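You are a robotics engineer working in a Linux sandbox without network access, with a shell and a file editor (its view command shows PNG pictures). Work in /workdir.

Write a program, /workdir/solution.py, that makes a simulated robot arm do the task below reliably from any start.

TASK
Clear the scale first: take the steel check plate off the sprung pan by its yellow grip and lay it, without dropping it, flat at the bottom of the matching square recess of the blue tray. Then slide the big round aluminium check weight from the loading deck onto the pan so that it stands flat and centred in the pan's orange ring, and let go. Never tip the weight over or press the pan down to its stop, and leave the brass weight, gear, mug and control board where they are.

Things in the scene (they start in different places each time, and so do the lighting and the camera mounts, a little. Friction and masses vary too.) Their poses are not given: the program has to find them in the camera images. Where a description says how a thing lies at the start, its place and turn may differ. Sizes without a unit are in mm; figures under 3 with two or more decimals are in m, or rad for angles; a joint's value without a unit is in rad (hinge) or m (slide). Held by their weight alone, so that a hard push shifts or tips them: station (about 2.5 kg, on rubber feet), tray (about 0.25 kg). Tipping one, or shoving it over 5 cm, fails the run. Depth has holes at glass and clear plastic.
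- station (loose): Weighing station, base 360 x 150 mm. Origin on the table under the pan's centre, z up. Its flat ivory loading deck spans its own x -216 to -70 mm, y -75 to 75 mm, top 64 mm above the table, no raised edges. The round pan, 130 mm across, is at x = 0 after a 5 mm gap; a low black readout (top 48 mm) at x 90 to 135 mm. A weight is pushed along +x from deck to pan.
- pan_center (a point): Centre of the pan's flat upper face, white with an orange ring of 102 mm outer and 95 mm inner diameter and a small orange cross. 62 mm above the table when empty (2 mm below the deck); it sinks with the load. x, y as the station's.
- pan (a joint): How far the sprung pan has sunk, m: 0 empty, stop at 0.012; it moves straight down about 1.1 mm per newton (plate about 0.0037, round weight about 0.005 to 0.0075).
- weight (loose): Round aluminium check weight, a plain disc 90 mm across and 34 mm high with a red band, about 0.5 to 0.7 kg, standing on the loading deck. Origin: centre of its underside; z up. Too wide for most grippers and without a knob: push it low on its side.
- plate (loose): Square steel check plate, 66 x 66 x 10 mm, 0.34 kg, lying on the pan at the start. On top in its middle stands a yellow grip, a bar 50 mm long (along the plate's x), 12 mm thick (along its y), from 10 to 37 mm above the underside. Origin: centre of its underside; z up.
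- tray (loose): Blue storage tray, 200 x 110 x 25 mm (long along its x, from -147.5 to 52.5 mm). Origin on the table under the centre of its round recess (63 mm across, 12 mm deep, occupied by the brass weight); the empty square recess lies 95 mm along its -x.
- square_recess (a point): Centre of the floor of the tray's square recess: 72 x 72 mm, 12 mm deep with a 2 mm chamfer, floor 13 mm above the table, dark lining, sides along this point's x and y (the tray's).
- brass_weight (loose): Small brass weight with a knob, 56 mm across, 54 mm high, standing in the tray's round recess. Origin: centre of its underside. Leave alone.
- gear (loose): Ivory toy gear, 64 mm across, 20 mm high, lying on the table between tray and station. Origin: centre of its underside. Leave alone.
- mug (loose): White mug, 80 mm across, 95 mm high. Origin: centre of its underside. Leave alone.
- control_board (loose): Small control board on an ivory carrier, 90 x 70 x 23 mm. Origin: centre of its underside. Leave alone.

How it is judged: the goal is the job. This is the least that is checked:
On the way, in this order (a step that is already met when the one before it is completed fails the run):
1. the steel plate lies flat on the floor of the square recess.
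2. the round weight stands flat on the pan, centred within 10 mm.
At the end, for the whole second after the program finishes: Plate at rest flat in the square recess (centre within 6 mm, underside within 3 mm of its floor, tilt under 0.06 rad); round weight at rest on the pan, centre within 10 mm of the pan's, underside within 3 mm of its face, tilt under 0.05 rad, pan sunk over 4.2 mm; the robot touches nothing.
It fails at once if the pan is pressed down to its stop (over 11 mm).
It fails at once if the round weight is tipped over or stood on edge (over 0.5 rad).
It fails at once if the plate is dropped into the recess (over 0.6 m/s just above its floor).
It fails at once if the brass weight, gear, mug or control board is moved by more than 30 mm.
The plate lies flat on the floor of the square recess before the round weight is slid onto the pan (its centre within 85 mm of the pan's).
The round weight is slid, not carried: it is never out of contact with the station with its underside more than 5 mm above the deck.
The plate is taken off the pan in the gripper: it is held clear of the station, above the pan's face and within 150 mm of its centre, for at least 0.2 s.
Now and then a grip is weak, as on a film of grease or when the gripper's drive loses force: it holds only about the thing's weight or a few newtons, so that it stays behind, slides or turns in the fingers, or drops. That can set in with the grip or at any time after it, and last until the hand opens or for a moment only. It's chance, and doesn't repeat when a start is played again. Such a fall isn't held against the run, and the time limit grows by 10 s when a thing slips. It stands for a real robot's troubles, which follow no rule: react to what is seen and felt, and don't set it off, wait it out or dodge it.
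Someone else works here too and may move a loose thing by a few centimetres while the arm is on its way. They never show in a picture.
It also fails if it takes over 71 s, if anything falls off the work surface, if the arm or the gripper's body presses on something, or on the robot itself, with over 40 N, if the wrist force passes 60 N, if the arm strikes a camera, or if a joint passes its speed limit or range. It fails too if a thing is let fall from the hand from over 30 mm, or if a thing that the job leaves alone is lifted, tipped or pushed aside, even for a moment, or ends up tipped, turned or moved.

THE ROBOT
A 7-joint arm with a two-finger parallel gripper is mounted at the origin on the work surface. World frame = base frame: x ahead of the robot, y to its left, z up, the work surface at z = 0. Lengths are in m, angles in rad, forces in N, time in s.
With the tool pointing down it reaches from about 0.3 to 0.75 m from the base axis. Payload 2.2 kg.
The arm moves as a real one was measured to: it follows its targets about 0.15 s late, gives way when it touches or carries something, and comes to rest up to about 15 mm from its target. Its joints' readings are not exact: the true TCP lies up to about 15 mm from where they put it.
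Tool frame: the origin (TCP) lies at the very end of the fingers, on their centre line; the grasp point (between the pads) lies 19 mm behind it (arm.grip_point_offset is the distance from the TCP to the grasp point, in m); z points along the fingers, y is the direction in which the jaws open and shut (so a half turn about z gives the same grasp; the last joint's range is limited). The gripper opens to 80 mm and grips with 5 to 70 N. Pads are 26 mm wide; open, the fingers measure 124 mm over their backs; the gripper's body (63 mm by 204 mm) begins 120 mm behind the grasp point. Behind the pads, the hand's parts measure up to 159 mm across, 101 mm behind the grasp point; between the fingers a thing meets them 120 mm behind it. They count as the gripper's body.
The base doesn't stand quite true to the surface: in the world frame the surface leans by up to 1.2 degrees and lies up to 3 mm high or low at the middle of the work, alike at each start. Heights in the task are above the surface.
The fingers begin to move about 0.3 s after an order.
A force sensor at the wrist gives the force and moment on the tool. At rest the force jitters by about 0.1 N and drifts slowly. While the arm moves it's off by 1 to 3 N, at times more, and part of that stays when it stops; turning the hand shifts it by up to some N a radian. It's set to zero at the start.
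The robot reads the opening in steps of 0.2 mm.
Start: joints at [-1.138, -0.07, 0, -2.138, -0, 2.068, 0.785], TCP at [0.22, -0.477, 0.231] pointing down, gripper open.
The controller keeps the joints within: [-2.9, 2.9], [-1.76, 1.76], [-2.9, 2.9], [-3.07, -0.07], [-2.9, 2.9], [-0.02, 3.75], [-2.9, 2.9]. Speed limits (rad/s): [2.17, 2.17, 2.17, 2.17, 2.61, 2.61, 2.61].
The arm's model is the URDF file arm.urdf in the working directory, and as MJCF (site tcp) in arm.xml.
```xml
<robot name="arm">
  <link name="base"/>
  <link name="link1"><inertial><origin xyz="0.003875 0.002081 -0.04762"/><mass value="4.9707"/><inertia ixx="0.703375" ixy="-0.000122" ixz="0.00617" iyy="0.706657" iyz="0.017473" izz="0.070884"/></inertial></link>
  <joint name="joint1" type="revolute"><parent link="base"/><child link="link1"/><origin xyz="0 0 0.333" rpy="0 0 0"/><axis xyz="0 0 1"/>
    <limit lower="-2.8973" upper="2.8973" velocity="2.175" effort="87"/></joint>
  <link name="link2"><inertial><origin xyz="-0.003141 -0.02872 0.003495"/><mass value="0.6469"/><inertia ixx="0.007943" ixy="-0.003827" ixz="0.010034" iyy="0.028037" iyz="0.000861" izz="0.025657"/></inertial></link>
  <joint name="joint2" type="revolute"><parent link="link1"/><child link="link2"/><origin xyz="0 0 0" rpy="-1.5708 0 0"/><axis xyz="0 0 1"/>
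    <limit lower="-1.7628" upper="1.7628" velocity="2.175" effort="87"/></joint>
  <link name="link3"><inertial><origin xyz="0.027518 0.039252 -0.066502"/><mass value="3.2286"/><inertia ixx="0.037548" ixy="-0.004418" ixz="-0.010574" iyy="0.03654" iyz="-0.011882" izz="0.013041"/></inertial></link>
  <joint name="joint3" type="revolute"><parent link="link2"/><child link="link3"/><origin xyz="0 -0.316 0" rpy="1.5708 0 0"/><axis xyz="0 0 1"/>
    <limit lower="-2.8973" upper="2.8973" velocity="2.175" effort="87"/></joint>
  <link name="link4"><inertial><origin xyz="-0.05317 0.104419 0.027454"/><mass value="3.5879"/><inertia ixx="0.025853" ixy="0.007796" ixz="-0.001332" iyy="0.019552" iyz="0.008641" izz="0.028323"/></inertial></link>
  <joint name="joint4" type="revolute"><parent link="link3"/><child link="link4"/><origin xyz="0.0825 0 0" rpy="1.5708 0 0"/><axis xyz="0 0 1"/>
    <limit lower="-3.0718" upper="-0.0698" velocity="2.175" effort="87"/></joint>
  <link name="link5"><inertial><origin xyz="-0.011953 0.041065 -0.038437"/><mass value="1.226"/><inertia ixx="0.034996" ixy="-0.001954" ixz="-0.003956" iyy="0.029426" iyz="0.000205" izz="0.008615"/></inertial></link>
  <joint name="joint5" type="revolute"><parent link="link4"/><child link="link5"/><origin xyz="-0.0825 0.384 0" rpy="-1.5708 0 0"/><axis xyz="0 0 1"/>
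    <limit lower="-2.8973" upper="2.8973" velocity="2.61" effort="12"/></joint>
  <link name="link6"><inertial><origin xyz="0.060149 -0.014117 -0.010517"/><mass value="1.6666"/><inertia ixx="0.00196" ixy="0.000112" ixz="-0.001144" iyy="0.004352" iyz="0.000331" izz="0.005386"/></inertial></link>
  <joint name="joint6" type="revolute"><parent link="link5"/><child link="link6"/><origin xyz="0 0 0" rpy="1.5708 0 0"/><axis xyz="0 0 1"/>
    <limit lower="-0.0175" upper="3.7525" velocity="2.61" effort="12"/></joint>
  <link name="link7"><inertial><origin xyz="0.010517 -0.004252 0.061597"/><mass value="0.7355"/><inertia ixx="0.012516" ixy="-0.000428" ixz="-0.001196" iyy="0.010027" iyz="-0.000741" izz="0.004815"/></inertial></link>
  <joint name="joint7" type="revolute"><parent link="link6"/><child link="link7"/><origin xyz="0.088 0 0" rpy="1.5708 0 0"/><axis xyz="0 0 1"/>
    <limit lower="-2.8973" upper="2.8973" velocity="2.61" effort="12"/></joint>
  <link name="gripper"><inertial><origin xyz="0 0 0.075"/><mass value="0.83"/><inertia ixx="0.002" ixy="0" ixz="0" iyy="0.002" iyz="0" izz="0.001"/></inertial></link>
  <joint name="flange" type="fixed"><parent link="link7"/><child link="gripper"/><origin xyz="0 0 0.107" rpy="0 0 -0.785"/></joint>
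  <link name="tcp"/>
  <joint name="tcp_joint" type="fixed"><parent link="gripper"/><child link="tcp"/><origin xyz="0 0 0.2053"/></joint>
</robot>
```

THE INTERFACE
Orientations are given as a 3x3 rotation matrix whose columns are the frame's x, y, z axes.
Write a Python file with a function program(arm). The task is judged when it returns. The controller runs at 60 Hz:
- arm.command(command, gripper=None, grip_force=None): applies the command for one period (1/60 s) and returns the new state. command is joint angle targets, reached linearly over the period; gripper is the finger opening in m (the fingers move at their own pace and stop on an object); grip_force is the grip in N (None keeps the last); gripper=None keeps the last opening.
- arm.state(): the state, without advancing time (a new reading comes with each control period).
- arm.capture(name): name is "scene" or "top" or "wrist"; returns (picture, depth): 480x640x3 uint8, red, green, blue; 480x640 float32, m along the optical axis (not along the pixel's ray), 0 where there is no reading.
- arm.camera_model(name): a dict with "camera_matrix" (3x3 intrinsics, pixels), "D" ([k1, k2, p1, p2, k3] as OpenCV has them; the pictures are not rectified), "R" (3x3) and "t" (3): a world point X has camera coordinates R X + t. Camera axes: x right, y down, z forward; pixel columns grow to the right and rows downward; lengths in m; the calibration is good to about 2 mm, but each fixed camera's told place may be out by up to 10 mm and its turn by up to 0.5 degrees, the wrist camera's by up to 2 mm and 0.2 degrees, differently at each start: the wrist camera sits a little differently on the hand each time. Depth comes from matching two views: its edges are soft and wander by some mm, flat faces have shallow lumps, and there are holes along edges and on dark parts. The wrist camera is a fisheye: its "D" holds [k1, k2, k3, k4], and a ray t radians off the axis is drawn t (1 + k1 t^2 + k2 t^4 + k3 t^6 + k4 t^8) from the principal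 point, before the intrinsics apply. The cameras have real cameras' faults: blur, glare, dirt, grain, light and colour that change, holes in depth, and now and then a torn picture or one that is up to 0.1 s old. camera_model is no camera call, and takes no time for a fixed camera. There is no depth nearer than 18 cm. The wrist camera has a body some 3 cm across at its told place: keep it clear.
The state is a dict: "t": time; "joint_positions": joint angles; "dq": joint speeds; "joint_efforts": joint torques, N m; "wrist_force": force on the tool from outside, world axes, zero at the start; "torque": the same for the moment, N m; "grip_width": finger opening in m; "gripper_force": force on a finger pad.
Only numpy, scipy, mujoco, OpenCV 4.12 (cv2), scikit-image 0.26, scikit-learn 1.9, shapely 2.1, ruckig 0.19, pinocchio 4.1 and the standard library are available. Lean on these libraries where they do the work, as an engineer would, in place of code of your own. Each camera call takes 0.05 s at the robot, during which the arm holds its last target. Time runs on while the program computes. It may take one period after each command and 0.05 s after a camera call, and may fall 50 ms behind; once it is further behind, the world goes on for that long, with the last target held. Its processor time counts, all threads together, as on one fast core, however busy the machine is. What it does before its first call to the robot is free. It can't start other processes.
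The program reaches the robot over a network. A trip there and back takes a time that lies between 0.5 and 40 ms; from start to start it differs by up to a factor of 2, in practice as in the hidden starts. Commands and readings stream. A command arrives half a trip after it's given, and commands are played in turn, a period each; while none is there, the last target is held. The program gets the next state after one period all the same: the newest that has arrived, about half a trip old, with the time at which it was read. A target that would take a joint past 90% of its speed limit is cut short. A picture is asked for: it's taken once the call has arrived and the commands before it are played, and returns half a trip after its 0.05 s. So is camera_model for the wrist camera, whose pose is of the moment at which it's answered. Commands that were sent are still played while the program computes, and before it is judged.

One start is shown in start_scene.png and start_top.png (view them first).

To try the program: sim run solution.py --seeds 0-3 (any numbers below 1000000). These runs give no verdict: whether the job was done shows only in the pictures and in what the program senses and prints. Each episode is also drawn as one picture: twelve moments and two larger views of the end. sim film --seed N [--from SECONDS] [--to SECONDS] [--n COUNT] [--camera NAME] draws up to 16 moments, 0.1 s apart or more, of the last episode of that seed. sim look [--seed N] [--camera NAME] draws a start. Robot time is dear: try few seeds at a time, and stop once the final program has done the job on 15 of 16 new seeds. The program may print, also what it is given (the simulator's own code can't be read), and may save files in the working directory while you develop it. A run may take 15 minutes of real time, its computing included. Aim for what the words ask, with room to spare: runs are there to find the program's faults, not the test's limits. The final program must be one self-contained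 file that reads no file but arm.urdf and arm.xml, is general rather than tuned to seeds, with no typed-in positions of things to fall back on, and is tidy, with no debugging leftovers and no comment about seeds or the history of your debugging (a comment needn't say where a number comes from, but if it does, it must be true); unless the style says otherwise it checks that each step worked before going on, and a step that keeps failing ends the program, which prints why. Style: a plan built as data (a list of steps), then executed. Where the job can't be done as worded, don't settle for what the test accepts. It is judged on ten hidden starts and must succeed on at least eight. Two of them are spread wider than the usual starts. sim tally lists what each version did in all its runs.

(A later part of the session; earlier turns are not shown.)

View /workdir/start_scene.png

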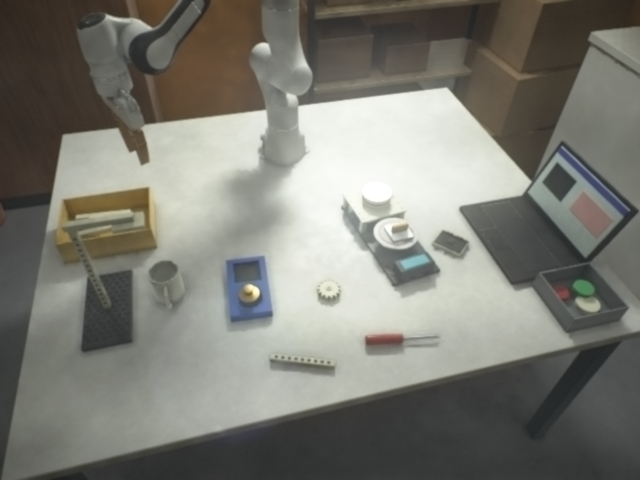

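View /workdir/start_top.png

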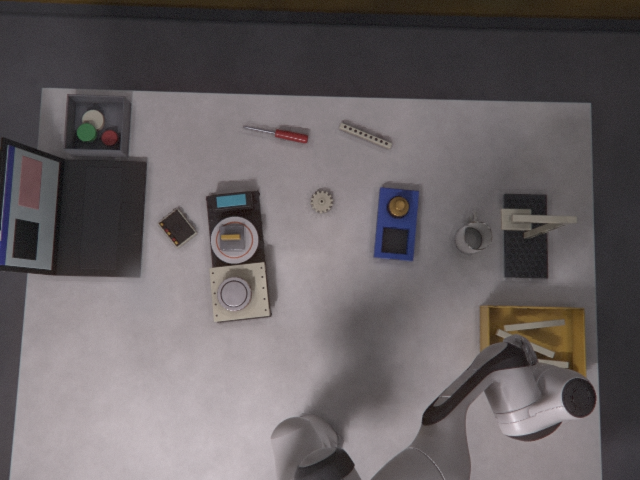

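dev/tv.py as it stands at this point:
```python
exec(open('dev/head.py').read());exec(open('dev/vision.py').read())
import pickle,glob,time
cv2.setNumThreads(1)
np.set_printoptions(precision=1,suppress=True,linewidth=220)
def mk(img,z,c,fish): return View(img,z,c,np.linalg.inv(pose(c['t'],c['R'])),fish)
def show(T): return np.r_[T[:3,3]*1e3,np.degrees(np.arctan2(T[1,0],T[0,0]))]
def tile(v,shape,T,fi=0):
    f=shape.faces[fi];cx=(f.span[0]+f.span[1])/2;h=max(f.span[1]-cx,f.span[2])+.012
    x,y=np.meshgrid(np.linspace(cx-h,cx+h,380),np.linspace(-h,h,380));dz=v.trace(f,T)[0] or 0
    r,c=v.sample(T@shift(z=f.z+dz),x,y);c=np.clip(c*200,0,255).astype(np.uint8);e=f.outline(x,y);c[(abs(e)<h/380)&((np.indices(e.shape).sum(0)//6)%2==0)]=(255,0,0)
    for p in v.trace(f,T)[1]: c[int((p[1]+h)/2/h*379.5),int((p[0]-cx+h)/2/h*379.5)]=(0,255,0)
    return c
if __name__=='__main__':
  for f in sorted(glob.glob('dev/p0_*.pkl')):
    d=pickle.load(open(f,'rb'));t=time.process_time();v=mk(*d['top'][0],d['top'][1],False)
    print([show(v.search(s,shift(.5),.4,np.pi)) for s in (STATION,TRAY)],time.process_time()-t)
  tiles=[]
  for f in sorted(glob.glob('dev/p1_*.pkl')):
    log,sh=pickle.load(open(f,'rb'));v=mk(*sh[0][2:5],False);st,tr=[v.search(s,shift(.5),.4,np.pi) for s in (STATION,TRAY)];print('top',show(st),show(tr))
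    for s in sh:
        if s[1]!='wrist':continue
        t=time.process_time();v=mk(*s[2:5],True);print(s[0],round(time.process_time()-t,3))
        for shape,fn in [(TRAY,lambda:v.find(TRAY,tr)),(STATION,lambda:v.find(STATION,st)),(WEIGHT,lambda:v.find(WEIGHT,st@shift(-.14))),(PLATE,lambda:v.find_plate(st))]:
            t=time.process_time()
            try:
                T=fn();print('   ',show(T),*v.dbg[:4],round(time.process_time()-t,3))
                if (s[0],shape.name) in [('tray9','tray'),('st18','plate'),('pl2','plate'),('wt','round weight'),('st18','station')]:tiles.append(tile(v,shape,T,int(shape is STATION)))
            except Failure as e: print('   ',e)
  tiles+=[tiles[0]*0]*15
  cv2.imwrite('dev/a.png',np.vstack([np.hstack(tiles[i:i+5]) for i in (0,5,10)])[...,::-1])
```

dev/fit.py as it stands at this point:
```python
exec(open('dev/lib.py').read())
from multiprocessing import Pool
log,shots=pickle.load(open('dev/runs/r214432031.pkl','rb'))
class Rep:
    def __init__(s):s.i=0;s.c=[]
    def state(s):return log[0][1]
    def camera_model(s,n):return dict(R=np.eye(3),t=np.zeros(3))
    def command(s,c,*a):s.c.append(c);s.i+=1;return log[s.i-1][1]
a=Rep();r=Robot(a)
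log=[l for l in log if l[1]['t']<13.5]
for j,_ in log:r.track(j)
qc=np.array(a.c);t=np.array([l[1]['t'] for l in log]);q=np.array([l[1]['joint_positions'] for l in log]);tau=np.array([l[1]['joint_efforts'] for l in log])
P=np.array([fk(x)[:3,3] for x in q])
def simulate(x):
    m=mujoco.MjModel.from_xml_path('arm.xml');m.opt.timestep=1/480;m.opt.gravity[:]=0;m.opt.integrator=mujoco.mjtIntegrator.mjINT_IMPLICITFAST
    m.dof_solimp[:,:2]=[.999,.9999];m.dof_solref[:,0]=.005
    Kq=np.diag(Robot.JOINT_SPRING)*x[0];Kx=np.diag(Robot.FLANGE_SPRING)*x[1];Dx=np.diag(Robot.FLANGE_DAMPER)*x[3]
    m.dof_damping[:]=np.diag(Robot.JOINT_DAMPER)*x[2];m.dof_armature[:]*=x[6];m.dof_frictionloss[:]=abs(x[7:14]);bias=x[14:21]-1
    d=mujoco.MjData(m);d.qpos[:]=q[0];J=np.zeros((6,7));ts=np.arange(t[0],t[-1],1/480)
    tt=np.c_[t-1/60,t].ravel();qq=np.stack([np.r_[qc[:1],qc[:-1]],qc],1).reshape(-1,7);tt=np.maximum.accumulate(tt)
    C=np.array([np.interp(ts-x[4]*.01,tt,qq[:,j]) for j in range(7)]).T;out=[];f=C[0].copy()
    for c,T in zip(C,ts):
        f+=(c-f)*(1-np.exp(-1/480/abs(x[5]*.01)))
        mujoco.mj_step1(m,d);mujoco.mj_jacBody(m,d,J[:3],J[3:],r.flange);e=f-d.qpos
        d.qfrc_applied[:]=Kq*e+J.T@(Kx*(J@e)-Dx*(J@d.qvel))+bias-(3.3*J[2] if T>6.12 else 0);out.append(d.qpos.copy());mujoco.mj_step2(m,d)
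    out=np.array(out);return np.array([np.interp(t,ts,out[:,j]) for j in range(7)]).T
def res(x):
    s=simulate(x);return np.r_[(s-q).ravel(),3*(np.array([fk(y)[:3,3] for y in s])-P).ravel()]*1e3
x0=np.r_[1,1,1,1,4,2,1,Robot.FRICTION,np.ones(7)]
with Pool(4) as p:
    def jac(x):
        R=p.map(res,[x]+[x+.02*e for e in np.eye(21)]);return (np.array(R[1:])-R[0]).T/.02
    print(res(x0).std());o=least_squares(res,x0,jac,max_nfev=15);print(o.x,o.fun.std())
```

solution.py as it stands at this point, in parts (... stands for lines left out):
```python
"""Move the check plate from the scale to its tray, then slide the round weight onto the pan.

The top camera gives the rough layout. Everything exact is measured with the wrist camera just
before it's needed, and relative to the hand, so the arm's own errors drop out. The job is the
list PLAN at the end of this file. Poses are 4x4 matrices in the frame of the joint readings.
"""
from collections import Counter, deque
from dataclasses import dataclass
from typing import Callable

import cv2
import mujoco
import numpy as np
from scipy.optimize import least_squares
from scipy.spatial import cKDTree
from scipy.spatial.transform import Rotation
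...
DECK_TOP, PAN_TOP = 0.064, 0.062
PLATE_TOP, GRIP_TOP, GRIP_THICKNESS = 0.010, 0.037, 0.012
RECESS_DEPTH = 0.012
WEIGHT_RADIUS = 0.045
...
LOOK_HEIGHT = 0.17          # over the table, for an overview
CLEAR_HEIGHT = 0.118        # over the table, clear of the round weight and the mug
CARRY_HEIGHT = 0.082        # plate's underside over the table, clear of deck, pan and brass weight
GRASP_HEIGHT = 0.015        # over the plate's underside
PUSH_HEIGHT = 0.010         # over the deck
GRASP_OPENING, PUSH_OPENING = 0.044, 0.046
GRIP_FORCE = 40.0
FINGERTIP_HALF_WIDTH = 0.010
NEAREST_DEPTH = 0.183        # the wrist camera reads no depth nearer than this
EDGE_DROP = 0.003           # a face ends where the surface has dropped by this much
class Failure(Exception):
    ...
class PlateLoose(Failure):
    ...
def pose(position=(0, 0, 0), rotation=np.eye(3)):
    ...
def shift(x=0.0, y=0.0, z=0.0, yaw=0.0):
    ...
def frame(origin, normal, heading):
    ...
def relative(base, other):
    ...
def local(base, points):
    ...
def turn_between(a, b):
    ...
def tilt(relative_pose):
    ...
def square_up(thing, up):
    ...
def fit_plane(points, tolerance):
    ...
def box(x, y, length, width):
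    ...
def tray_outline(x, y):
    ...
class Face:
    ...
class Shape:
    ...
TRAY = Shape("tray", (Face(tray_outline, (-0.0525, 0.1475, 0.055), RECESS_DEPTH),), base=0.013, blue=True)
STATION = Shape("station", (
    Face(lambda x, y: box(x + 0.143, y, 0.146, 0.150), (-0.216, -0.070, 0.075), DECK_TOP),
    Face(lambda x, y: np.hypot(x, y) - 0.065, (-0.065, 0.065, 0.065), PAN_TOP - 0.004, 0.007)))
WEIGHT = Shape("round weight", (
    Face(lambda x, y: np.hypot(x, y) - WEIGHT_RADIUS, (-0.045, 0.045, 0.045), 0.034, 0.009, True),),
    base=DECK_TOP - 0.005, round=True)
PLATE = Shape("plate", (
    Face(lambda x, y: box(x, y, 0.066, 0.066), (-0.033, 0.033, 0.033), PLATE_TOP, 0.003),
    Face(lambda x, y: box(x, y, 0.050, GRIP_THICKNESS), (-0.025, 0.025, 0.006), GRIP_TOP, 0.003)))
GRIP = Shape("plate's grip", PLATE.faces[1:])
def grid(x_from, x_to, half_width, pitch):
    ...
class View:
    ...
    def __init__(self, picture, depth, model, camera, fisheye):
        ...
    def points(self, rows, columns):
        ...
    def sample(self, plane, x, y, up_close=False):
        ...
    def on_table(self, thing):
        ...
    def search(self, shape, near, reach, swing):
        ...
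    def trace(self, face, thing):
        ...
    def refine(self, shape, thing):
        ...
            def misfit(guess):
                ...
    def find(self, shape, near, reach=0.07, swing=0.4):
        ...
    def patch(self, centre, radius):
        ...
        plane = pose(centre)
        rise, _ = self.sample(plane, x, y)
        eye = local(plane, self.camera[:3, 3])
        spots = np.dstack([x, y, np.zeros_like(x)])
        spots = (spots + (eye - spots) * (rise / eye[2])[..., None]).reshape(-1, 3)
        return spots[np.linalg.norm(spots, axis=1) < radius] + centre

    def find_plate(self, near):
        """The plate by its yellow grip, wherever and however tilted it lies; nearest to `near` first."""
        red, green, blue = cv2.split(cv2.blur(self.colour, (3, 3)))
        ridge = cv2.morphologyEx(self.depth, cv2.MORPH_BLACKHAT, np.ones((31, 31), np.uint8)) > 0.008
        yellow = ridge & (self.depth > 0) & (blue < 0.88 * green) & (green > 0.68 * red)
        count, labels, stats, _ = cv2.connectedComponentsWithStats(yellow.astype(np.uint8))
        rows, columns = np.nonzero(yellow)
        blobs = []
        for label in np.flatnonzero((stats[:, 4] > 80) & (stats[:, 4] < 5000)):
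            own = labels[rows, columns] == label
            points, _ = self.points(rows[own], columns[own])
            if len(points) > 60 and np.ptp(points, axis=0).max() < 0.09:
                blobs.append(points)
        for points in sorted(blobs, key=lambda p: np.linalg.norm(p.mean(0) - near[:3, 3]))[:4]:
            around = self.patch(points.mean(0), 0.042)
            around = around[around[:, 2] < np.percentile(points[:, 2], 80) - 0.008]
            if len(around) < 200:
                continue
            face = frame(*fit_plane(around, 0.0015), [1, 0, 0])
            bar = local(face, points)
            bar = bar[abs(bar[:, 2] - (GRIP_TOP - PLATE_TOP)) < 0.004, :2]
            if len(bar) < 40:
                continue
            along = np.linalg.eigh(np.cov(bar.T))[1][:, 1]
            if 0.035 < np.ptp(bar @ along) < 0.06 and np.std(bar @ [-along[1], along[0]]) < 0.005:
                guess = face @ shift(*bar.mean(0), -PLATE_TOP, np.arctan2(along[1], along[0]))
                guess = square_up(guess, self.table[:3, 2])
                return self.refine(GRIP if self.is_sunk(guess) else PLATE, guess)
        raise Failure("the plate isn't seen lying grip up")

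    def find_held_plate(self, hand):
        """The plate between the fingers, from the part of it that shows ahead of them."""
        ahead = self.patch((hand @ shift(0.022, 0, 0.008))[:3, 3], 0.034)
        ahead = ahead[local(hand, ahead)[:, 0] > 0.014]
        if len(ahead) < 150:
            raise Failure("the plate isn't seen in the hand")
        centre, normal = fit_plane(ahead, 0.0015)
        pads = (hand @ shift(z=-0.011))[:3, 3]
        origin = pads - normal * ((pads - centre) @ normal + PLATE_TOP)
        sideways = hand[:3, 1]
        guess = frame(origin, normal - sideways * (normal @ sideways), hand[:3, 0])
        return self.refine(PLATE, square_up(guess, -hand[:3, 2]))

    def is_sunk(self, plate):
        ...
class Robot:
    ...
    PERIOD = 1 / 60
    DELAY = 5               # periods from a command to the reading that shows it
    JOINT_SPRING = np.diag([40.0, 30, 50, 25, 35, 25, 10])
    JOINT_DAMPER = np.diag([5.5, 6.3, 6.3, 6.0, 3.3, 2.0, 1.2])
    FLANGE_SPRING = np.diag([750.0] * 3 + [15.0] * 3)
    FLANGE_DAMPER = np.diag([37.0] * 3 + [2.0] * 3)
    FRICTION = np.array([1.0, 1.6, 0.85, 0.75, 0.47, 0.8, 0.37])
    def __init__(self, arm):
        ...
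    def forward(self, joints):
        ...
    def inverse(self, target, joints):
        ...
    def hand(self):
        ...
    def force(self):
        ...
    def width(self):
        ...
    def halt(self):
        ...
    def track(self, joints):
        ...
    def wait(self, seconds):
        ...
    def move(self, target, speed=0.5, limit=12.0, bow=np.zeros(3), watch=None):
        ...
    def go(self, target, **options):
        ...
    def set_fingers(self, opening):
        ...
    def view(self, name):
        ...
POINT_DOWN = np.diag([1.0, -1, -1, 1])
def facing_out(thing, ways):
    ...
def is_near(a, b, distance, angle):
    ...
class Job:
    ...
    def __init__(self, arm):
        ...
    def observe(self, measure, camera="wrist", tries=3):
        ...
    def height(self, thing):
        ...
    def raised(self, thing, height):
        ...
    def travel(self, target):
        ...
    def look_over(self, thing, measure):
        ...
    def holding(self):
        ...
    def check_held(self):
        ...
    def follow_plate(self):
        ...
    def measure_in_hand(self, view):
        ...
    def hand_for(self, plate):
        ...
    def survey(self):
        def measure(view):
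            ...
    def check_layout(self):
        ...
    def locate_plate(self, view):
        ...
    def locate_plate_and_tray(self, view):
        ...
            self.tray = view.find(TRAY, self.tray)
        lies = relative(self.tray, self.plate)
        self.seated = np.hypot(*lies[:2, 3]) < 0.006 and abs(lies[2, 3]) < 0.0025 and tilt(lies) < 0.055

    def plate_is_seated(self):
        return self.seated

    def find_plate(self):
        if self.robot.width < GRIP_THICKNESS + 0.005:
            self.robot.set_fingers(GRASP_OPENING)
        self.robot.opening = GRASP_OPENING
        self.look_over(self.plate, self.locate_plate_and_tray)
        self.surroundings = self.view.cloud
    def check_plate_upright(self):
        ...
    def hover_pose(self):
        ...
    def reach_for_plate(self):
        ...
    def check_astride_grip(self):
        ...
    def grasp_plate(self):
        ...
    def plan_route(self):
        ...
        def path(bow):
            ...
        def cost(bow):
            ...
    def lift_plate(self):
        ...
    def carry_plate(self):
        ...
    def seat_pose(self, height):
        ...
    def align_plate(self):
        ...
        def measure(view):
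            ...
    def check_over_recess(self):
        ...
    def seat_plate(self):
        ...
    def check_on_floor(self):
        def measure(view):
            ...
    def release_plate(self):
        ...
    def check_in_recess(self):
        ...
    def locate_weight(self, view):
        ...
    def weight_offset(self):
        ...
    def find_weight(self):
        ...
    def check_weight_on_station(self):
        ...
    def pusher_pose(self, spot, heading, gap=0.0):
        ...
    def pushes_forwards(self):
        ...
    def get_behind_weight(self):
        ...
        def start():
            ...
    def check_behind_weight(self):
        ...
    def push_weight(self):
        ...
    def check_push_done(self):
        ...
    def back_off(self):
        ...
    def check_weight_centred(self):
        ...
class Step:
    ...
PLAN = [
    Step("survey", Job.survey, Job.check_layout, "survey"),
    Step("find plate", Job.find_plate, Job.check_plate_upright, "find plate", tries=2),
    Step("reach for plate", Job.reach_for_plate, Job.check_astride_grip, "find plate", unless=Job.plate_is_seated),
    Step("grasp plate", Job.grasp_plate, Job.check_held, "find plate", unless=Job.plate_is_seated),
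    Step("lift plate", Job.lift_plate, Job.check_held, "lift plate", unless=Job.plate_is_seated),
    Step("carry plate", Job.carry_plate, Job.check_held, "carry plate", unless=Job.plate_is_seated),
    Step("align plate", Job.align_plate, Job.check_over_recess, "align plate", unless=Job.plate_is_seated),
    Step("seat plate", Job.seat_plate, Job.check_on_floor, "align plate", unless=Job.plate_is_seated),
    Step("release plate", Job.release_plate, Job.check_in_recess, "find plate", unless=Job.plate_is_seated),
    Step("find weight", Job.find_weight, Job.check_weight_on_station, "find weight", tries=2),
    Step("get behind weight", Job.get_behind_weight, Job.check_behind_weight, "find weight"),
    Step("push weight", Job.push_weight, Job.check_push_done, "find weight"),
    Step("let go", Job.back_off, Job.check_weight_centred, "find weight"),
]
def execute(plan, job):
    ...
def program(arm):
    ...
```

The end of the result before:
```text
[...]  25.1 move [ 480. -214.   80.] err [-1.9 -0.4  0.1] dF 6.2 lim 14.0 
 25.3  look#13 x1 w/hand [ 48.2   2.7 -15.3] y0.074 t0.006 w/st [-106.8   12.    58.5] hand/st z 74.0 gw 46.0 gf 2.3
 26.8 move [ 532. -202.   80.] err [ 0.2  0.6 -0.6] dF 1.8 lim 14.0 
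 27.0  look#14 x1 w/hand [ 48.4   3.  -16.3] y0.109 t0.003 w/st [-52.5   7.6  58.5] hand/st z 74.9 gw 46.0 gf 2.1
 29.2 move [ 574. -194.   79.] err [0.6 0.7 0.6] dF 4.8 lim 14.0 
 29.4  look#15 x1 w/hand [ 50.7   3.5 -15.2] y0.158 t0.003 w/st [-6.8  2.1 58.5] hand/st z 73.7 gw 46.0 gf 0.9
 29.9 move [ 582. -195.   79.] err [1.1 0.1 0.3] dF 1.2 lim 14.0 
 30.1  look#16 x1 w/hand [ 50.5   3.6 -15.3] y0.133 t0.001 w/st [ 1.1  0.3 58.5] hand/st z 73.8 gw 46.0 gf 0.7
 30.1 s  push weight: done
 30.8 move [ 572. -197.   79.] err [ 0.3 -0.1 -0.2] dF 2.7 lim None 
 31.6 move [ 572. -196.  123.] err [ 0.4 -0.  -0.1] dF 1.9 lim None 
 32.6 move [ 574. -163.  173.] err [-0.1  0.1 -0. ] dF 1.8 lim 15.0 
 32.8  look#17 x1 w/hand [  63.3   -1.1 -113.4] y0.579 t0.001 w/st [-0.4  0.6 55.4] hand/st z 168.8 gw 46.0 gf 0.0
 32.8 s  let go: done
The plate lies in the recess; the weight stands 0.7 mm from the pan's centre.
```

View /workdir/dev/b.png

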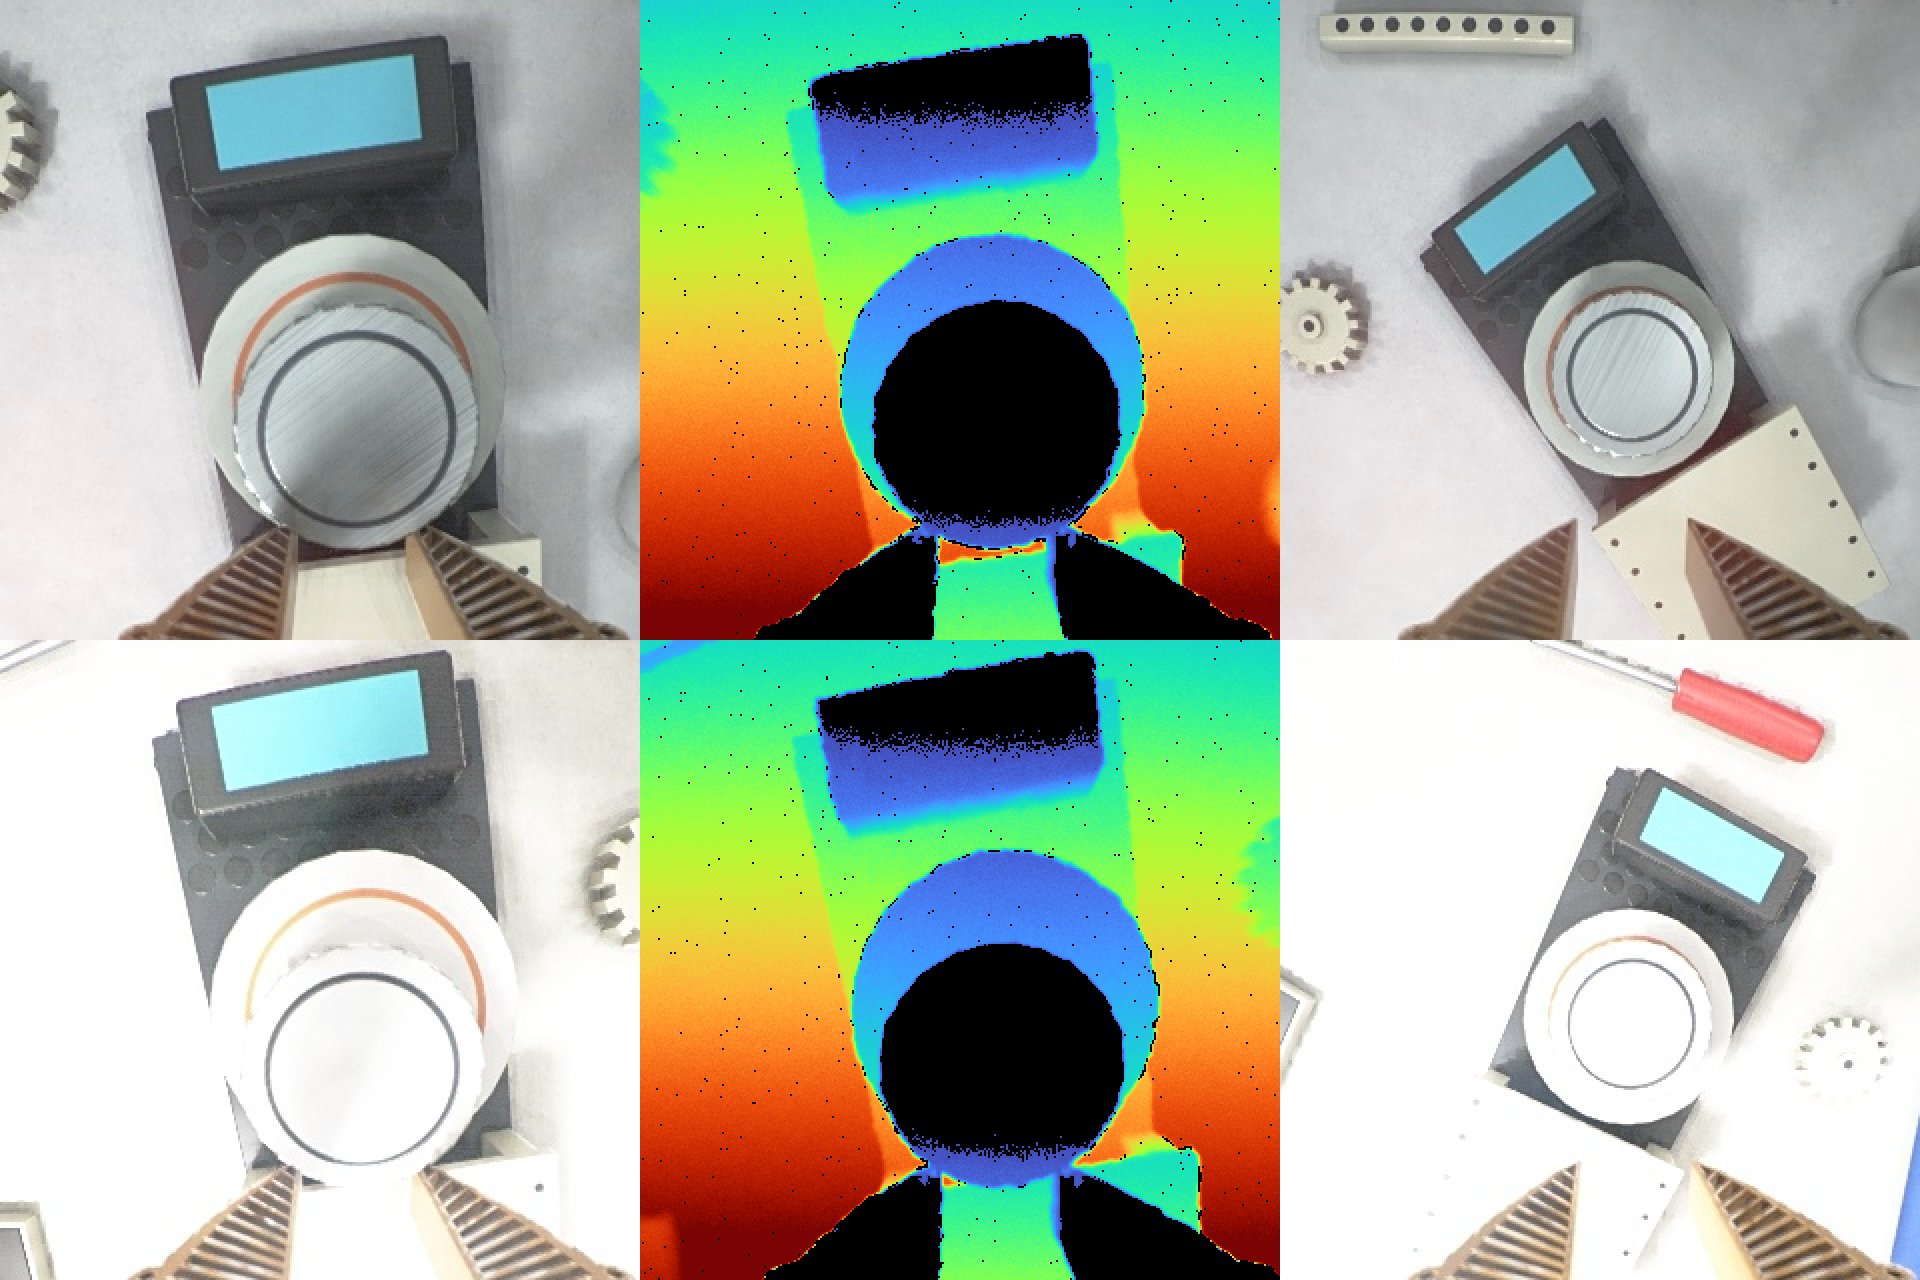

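```bash
cd /workdir; python3 - <<'E'
exec(open('dev/ed.py').read())
s=open('dev/vision.py').read()
a=s.index('    def find_plate(');b=s.index('    def find_held_plate')
s=s[:a]+'''    def find_plate(self, near):
        """The plate by its grip, wherever and however tilted it lies; nearest to `near` first."""
        red, green, blue = cv2.split(cv2.blur(self.colour, (3, 3)))
        yellowish = (blue < 1.05 * green) & (green > 0.68 * red)    # glare can bleach it to white
        ridge = cv2.morphologyEx(self.depth, cv2.MORPH_BLACKHAT, np.ones((31, 31), np.uint8)) > 0.017
        mask = cv2.morphologyEx((ridge & yellowish & (self.depth > 0)).astype(np.uint8),
                                cv2.MORPH_OPEN, np.ones((3, 3), np.uint8))
        _, labels, stats, _ = cv2.connectedComponentsWithStats(mask)
        rows, columns = np.nonzero(mask)
        bars = []
        for label in np.flatnonzero((stats[:, 4] > 80) & (stats[:, 4] < 5000)):
            own = labels[rows, columns] == label
            points, _ = self.points(rows[own], columns[own])
            if len(points) > 60 and 0.025 < np.ptp(points, axis=0).max() < 0.09:
                bars.append(points)
        for points in sorted(bars, key=lambda p: np.linalg.norm(p.mean(0) - near[:3, 3]))[:8]:
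            with suppress(Failure):
                return self.plate_under(points)
        raise Failure("the plate isn't seen lying grip up")

    def plate_under(self, points):
        """The plate whose grip these points are taken to be on."""
        around = self.patch(points.mean(0), 0.042)
        around = around[around[:, 2] < np.percentile(points[:, 2], 80) - 0.012]
        if len(around) < 200:
            raise Failure("there's no plate under the bar")
        face = frame(*fit_plane(around, 0.0015), [1, 0, 0])
        bar = local(face, points)
        bar = bar[abs(bar[:, 2] - (GRIP_TOP - PLATE_TOP)) < 0.004, :2]
        if len(bar) < 40:
            raise Failure("the bar isn't as high as the grip")
        across, along = np.linalg.eigh(np.cov(bar.T))[1].T
        if not (0.035 < np.ptp(bar @ along) < 0.06 and np.std(bar @ across) < 0.005):
            raise Failure("the bar isn't the size of the grip")
        guess = face @ shift(*bar.mean(0), -PLATE_TOP, np.arctan2(along[1], along[0]))
        guess = square_up(guess, self.table[:3, 2])
        return self.refine(GRIP if self.is_sunk(guess) else PLATE, guess)

'''+s[b:]
open('dev/vision.py','w').write(s)
sub('dev/head.py',('from dataclasses','from contextlib import suppress\nfrom dataclasses'))
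E
cat dev/head.py dev/vision.py dev/motion.py dev/job.py > solution.py
python3 - <<'E'
exec(open('dev/lib.py').read())
import time
for n in glob.glob('dev/runs/*.pkl'):
    log,shots=load(n[-9:-4])
    for i,s in enumerate(shots[1:],1):
        t=time.process_time()
        try:r=sh(np.eye(4),V(s).find_plate(s[6]))
        except Failure as e:r=e
        print(i,r,round(time.process_time()-t,3))
E
cp solution.py dev/burst.py; cat >> dev/burst.py <<'E'
_go=Robot.go
def program(arm):
    job=Job(arm)
    def burst(job):
        r=job.robot;off=job.weight_offset();h=-off
        r.go(job.pusher_pose(off*.036/np.linalg.norm(off),h),speed=.07,limit=14);job.observe(job.locate_weight)
        T=r.forward(r.joints);out=[]
        for i in range(50):
            for k in range(2):
                T=T@shift(.0002);r.track(r.inverse(T,r.joints))
            out.append((r.state['t'],r.force,arm.capture('wrist'),r.hand@r.camera_on_hand))
        for t,f,c,cam in out:
            v=View(*c,r.lenses['wrist'],cam,True);e=[v.trace(F,job.station)[0] for F in STATION.faces];w=v.find(WEIGHT,job.station@shift(-.03))
            print('%.2f x %.1f sink %.1f'%(t,local(job.station,w[:3,3])[0]*1e3,(e[0]-e[1]+.004)*1e3),f.round(1))
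    execute([Step("survey", Job.survey, Job.check_layout, "survey")]+PLAN[1:11]+[Step('b',burst,lambda j:0,'b',1)],job)
E
sim run dev/burst.py --seeds 2-3
```

```text
1 [ 627.5 -183.    64.1] y2.822 t0.038 0.026
2 [ 626.8 -183.6   62.8] y2.818 t0.039 0.021
3 the plate isn't seen lying grip up 0.028
4 the plate isn't seen lying grip up 0.015
5 the plate isn't seen lying grip up 0.009
6 the plate isn't seen lying grip up 0.023
7 the plate isn't seen lying grip up 0.018
8 the plate isn't seen lying grip up 0.016
9 [579.1 279.7  11.5] y3.124 t0.026 0.037
10 [563.5 270.4   1. ] y3.114 t0.039 0.039
11 the plate isn't seen lying grip up 0.019
12 the plate isn't seen lying grip up 0.023
13 the plate isn't seen lying grip up 0.023
14 the plate isn't seen lying grip up 0.023
15 the plate isn't seen lying grip up 0.019
16 the plate isn't seen lying grip up 0.01
17 [564.6 267.8  -0.1] y3.053 t0.039 0.022
1 [661.8 106.8  59.6] y2.738 t0.030 0.023
2 [661.7 107.4  58.7] y2.736 t0.031 0.018
3 the plate isn't seen lying grip up 0.011
4 the plate isn't seen lying grip up 0.013
5 the plate isn't seen lying grip up 0.012
6 the plate isn't seen lying grip up 0.011
7 the plate isn't seen lying grip up 0.012
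8 [ 522.7 -200.    20. ] y-3.006 t0.037 0.018
9 [ 535.1 -193.7   21.9] y-3.028 t0.027 0.02
10 the plate isn't seen lying grip up 0.015
11 the plate isn't seen lying grip up 0.009
12 the plate isn't seen lying grip up 0.008
13 the plate isn't seen lying grip up 0.01
14 the plate isn't seen lying grip up 0.011
15 [ 533.5 -197.9   21.1] y-3.015 t0.030 0.021
seed 2: ran (32.19 s, 0.99 s of it while the program computed)
  peaks (forces smoothed over 0.04 s; joint_speed as a share of its limit): {'wrist_N': 5.51, 'joint_speed': 0.57}
  printed:
      0.2 s  survey: done
      3.4 s  find plate: done
      6.3 s  reach for plate: done
      7.2 s  grasp plate: done
      8.1 s  lift plate: done
     10.0 s  carry plate: done
     12.2 s  align plate: done
     13.5 s  seat plate: done
     17.4 s  release plate: done
     19.2 s  find weight: done
     21.9 s  get behind weight: done
    25.31 x -37.1 sink 3.4 [-1.8  0.6 -1.3]
    25.41 x -36.7 sink 3.4 [-2.   0.7 -1.4]
    25.50 x -36.3 sink 3.4 [-2.2  0.7 -1.1]
    25.60 x -35.7 sink 3.5 [-2.1  0.6 -0.9]
    25.69 x -35.5 sink 3.5 [-2.1  0.6 -0.6]
    25.78 x -35.1 sink 3.5 [-2.   0.7 -0.7]
    25.88 x -34.5 sink 3.5 [-1.8  0.7 -1.1]
    25.97 x -34.2 sink 3.5 [-1.8  0.7 -1.2]
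    26.06 x -33.7 sink 3.5 [-1.8  0.8 -1.1]
    26.15 x -33.4 sink 3.5 [-1.7  0.8 -1.3]
    26.25 x -33.1 sink 3.5 [-1.8  0.6 -1.3]
    26.34 x -32.9 sink 3.5 [-2.   0.6 -1.4]
    26.44 x -32.2 sink 3.6 [-1.9  0.6 -1.4]
    26.53 x -31.9 sink 3.5 [-1.8  0.6 -1.4]
    26.63 x -31.5 sink 3.6 [-1.9  0.5 -1.4]
    26.73 x -31.2 sink 3.6 [-2.1  0.4 -1.5]
    26.82 x -30.9 sink 3.6 [-2.2  0.4 -1.3]
    26.91 x -30.5 sink 3.6 [-2.   0.4 -1.1]
    27.00 x -30.0 sink 3.6 [-2.1  0.6 -1.4]
    27.09 x -29.5 sink 3.6 [-2.1  0.6 -1.4]
    27.18 x -29.2 sink 3.6 [-1.9  0.6 -1.3]
    27.27 x -29.0 sink 3.6 [-2.   0.8 -1.4]
    27.37 x -28.5 sink 3.7 [-2.1  0.9 -1.5]
    27.47 x -28.2 sink 3.7 [-2.1  0.7 -1.2]
    27.56 x -27.8 sink 3.7 [-2.   0.4 -1.2]
    27.66 x -27.4 sink 3.7 [-2.   0.5 -1.3]
    27.75 x -27.0 sink 3.7 [-1.9  0.9 -1.2]
    27.85 x -26.4 sink 3.7 [-2.   0.8 -1.2]
    27.94 x -26.1 sink 3.7 [-1.9  0.8 -1.4]
    28.03 x -25.6 sink 3.7 [-1.7  0.9 -1.4]
    28.12 x -25.5 sink 3.7 [-1.8  0.8 -1.3]
    28.22 x -25.1 sink 3.7 [-1.8  0.7 -1.2]
    28.31 x -24.7 sink 3.7 [-1.8  0.6 -1.2]
    28.40 x -24.2 sink 7.1 [-1.6  0.8 -1.1]
    28.50 x -21.0 sink 6.4 [-1.1  0.9 -0.7]
    28.59 x -20.9 sink 6.4 [-1.2  0.5 -0.5]
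    28.69 x -22.0 sink 6.6 [-1.2  0.4 -0.4]
    28.78 x -22.3 sink 6.8 [-1.3  0.6 -0.2]
    28.88 x -20.1 sink 6.6 [-1.2  0.8 -0.3]
    28.98 x -19.6 sink 6.5 [-1.3  0.9 -0.4]
    29.07 x -19.8 sink 6.6 [-1.3  0.7 -0.4]
    29.17 x -20.3 sink 6.7 [-1.5  0.6 -0.2]
    29.26 x -19.0 sink 6.6 [-1.7  0.6 -0.1]
    29.35 x -18.5 sink 6.6 [-1.6  0.8 -0.3]
    29.44 x -18.6 sink 6.6 [-1.5  0.7 -0.2]
    29.53 x -17.7 sink 6.7 [-1.6  0.7 -0.1]
    29.62 x -19.0 sink 6.7 [-1.7  0.6 -0.2]
    29.73 x -18.1 sink 6.6 [-1.8  0.7 -0.1]
    29.82 x -16.7 sink 6.7 [-1.8  0.8 -0.2]
    29.92 x -17.4 sink 6.7 [-1.9  0.7 -0.5]
     29.9 s  b: done
    The plate lies in the recess; the weight stands 37.6 mm from the pan's centre.
seed 3: ran (31.22 s, 1.14 s of it while the program computed)
  peaks (forces smoothed over 0.04 s; joint_speed as a share of its limit): {'wrist_N': 5.68, 'joint_speed': 0.67}
  printed:
      0.2 s  survey: done
      2.3 s  find plate: done
      5.9 s  reach for plate: done
      6.8 s  grasp plate: done
      7.7 s  lift plate: done
      9.6 s  carry plate: done
     10.8 s  align plate: done
     12.3 s  seat plate: done
     16.2 s  release plate: done
     17.9 s  find weight: done
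     20.6 s  get behind weight: done
    24.19 x -37.7 sink 3.5 [-2.9 -0.   0.2]
    24.28 x -37.6 sink 3.5 [-3.2 -0.   0. ]
    24.38 x -36.3 sink 3.5 [-2.8 -0.1 -0.3]
    24.48 x -35.8 sink 3.5 [-2.8 -0.1 -0.3]
    24.57 x -35.6 sink 3.6 [-2.9 -0.2 -0. ]
    24.66 x -35.6 sink 3.6 [-3.  -0.2  0. ]
    24.75 x -35.3 sink 3.6 [-2.8 -0.3 -0.4]
    24.84 x -34.7 sink 3.6 [-2.7 -0.2 -0.7]
    24.93 x -34.1 sink 3.7 [-2.7 -0.2 -0.5]
    25.03 x -33.5 sink 3.7 [-2.6  0.1 -0.4]
    25.12 x -33.3 sink 3.7 [-2.6  0.1 -0.6]
    25.23 x -33.0 sink 3.7 [-2.7  0.  -0.6]
    25.32 x -32.6 sink 3.7 [-2.7 -0.  -0.5]
    25.42 x -32.1 sink 3.7 [-2.7 -0.  -0.7]
    25.51 x -31.7 sink 3.7 [-2.5 -0.2 -0.8]
    25.60 x -31.4 sink 3.7 [-2.7 -0.1 -0.8]
    25.69 x -31.1 sink 3.7 [-2.6 -0.3 -0.8]
    25.78 x -30.7 sink 3.7 [-2.4 -0.2 -0.8]
    25.88 x -30.3 sink 3.7 [-2.5 -0.3 -0.7]
    25.97 x -29.7 sink 3.7 [-2.4 -0.2 -0.9]
    26.07 x -29.4 sink 3.7 [-2.4 -0.2 -1.3]
    26.16 x -28.9 sink 3.7 [-2.3 -0.  -1.3]
    26.26 x -28.7 sink 3.8 [-2.5  0.  -1. ]
    26.35 x -28.2 sink 3.8 [-2.4 -0.1 -1.2]
    26.45 x -28.0 sink 3.8 [-2.3 -0.1 -1.3]
    26.54 x -27.3 sink 3.8 [-2.3 -0.  -1.4]
    26.63 x -27.1 sink 3.8 [-2.3  0.  -1.3]
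    26.73 x -26.6 sink 3.8 [-2.3 -0.2 -1.3]
    26.82 x -26.2 sink 3.8 [-2.2 -0.3 -1.4]
    26.91 x -25.6 sink 3.8 [-2.  -0.3 -1.4]
    27.00 x -25.2 sink 3.8 [-2.  -0.4 -1.5]
    27.09 x -25.0 sink 3.7 [-2.2 -0.3 -1.6]
    27.18 x -23.3 sink 7.4 [-1.9 -0.4 -1.6]
    27.28 x -22.6 sink 6.6 [-2.  -0.2 -1.2]
    27.38 x -22.8 sink 6.5 [-2.  -0.2 -0.9]
    27.48 x -22.5 sink 6.8 [-2.1 -0.3 -0.9]
    27.57 x -22.4 sink 6.8 [-2.4 -0.1 -1.1]
    27.67 x -21.7 sink 6.6 [-2.2 -0.5 -1.1]
    27.76 x -21.4 sink 6.6 [-1.9 -0.5 -0.9]
    27.85 x -20.4 sink 6.7 [-2.  -0.5 -0.9]
    27.94 x -20.3 sink 6.8 [-2.  -0.5 -0.9]
    28.03 x -19.8 sink 6.7 [-2.1 -0.4 -0.9]
    28.12 x -19.7 sink 6.6 [-2.1 -0.4 -1. ]
    28.22 x -19.5 sink 6.6 [-2.  -0.4 -0.9]
    28.32 x -18.8 sink 6.8 [-2.  -0.3 -0.9]
    28.41 x -18.6 sink 6.7 [-1.9 -0.3 -0.8]
    28.51 x -18.3 sink 6.6 [-1.9  0.  -0.8]
    28.60 x -17.6 sink 6.6 [-1.8 -0.  -0.9]
    28.70 x -17.4 sink 6.7 [-1.9 -0.  -0.8]
    28.79 x -17.4 sink 6.8 [-1.9 -0.  -0.7]
     28.8 s  b: done
    The plate lies in the recess; the weight stands 37.9 mm from the pan's centre.
seed 2 drawn, picture: /workdir/pics/film_18_2.png
seed 3 drawn, picture: /workdir/pics/film_18_3.png
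2 run
```

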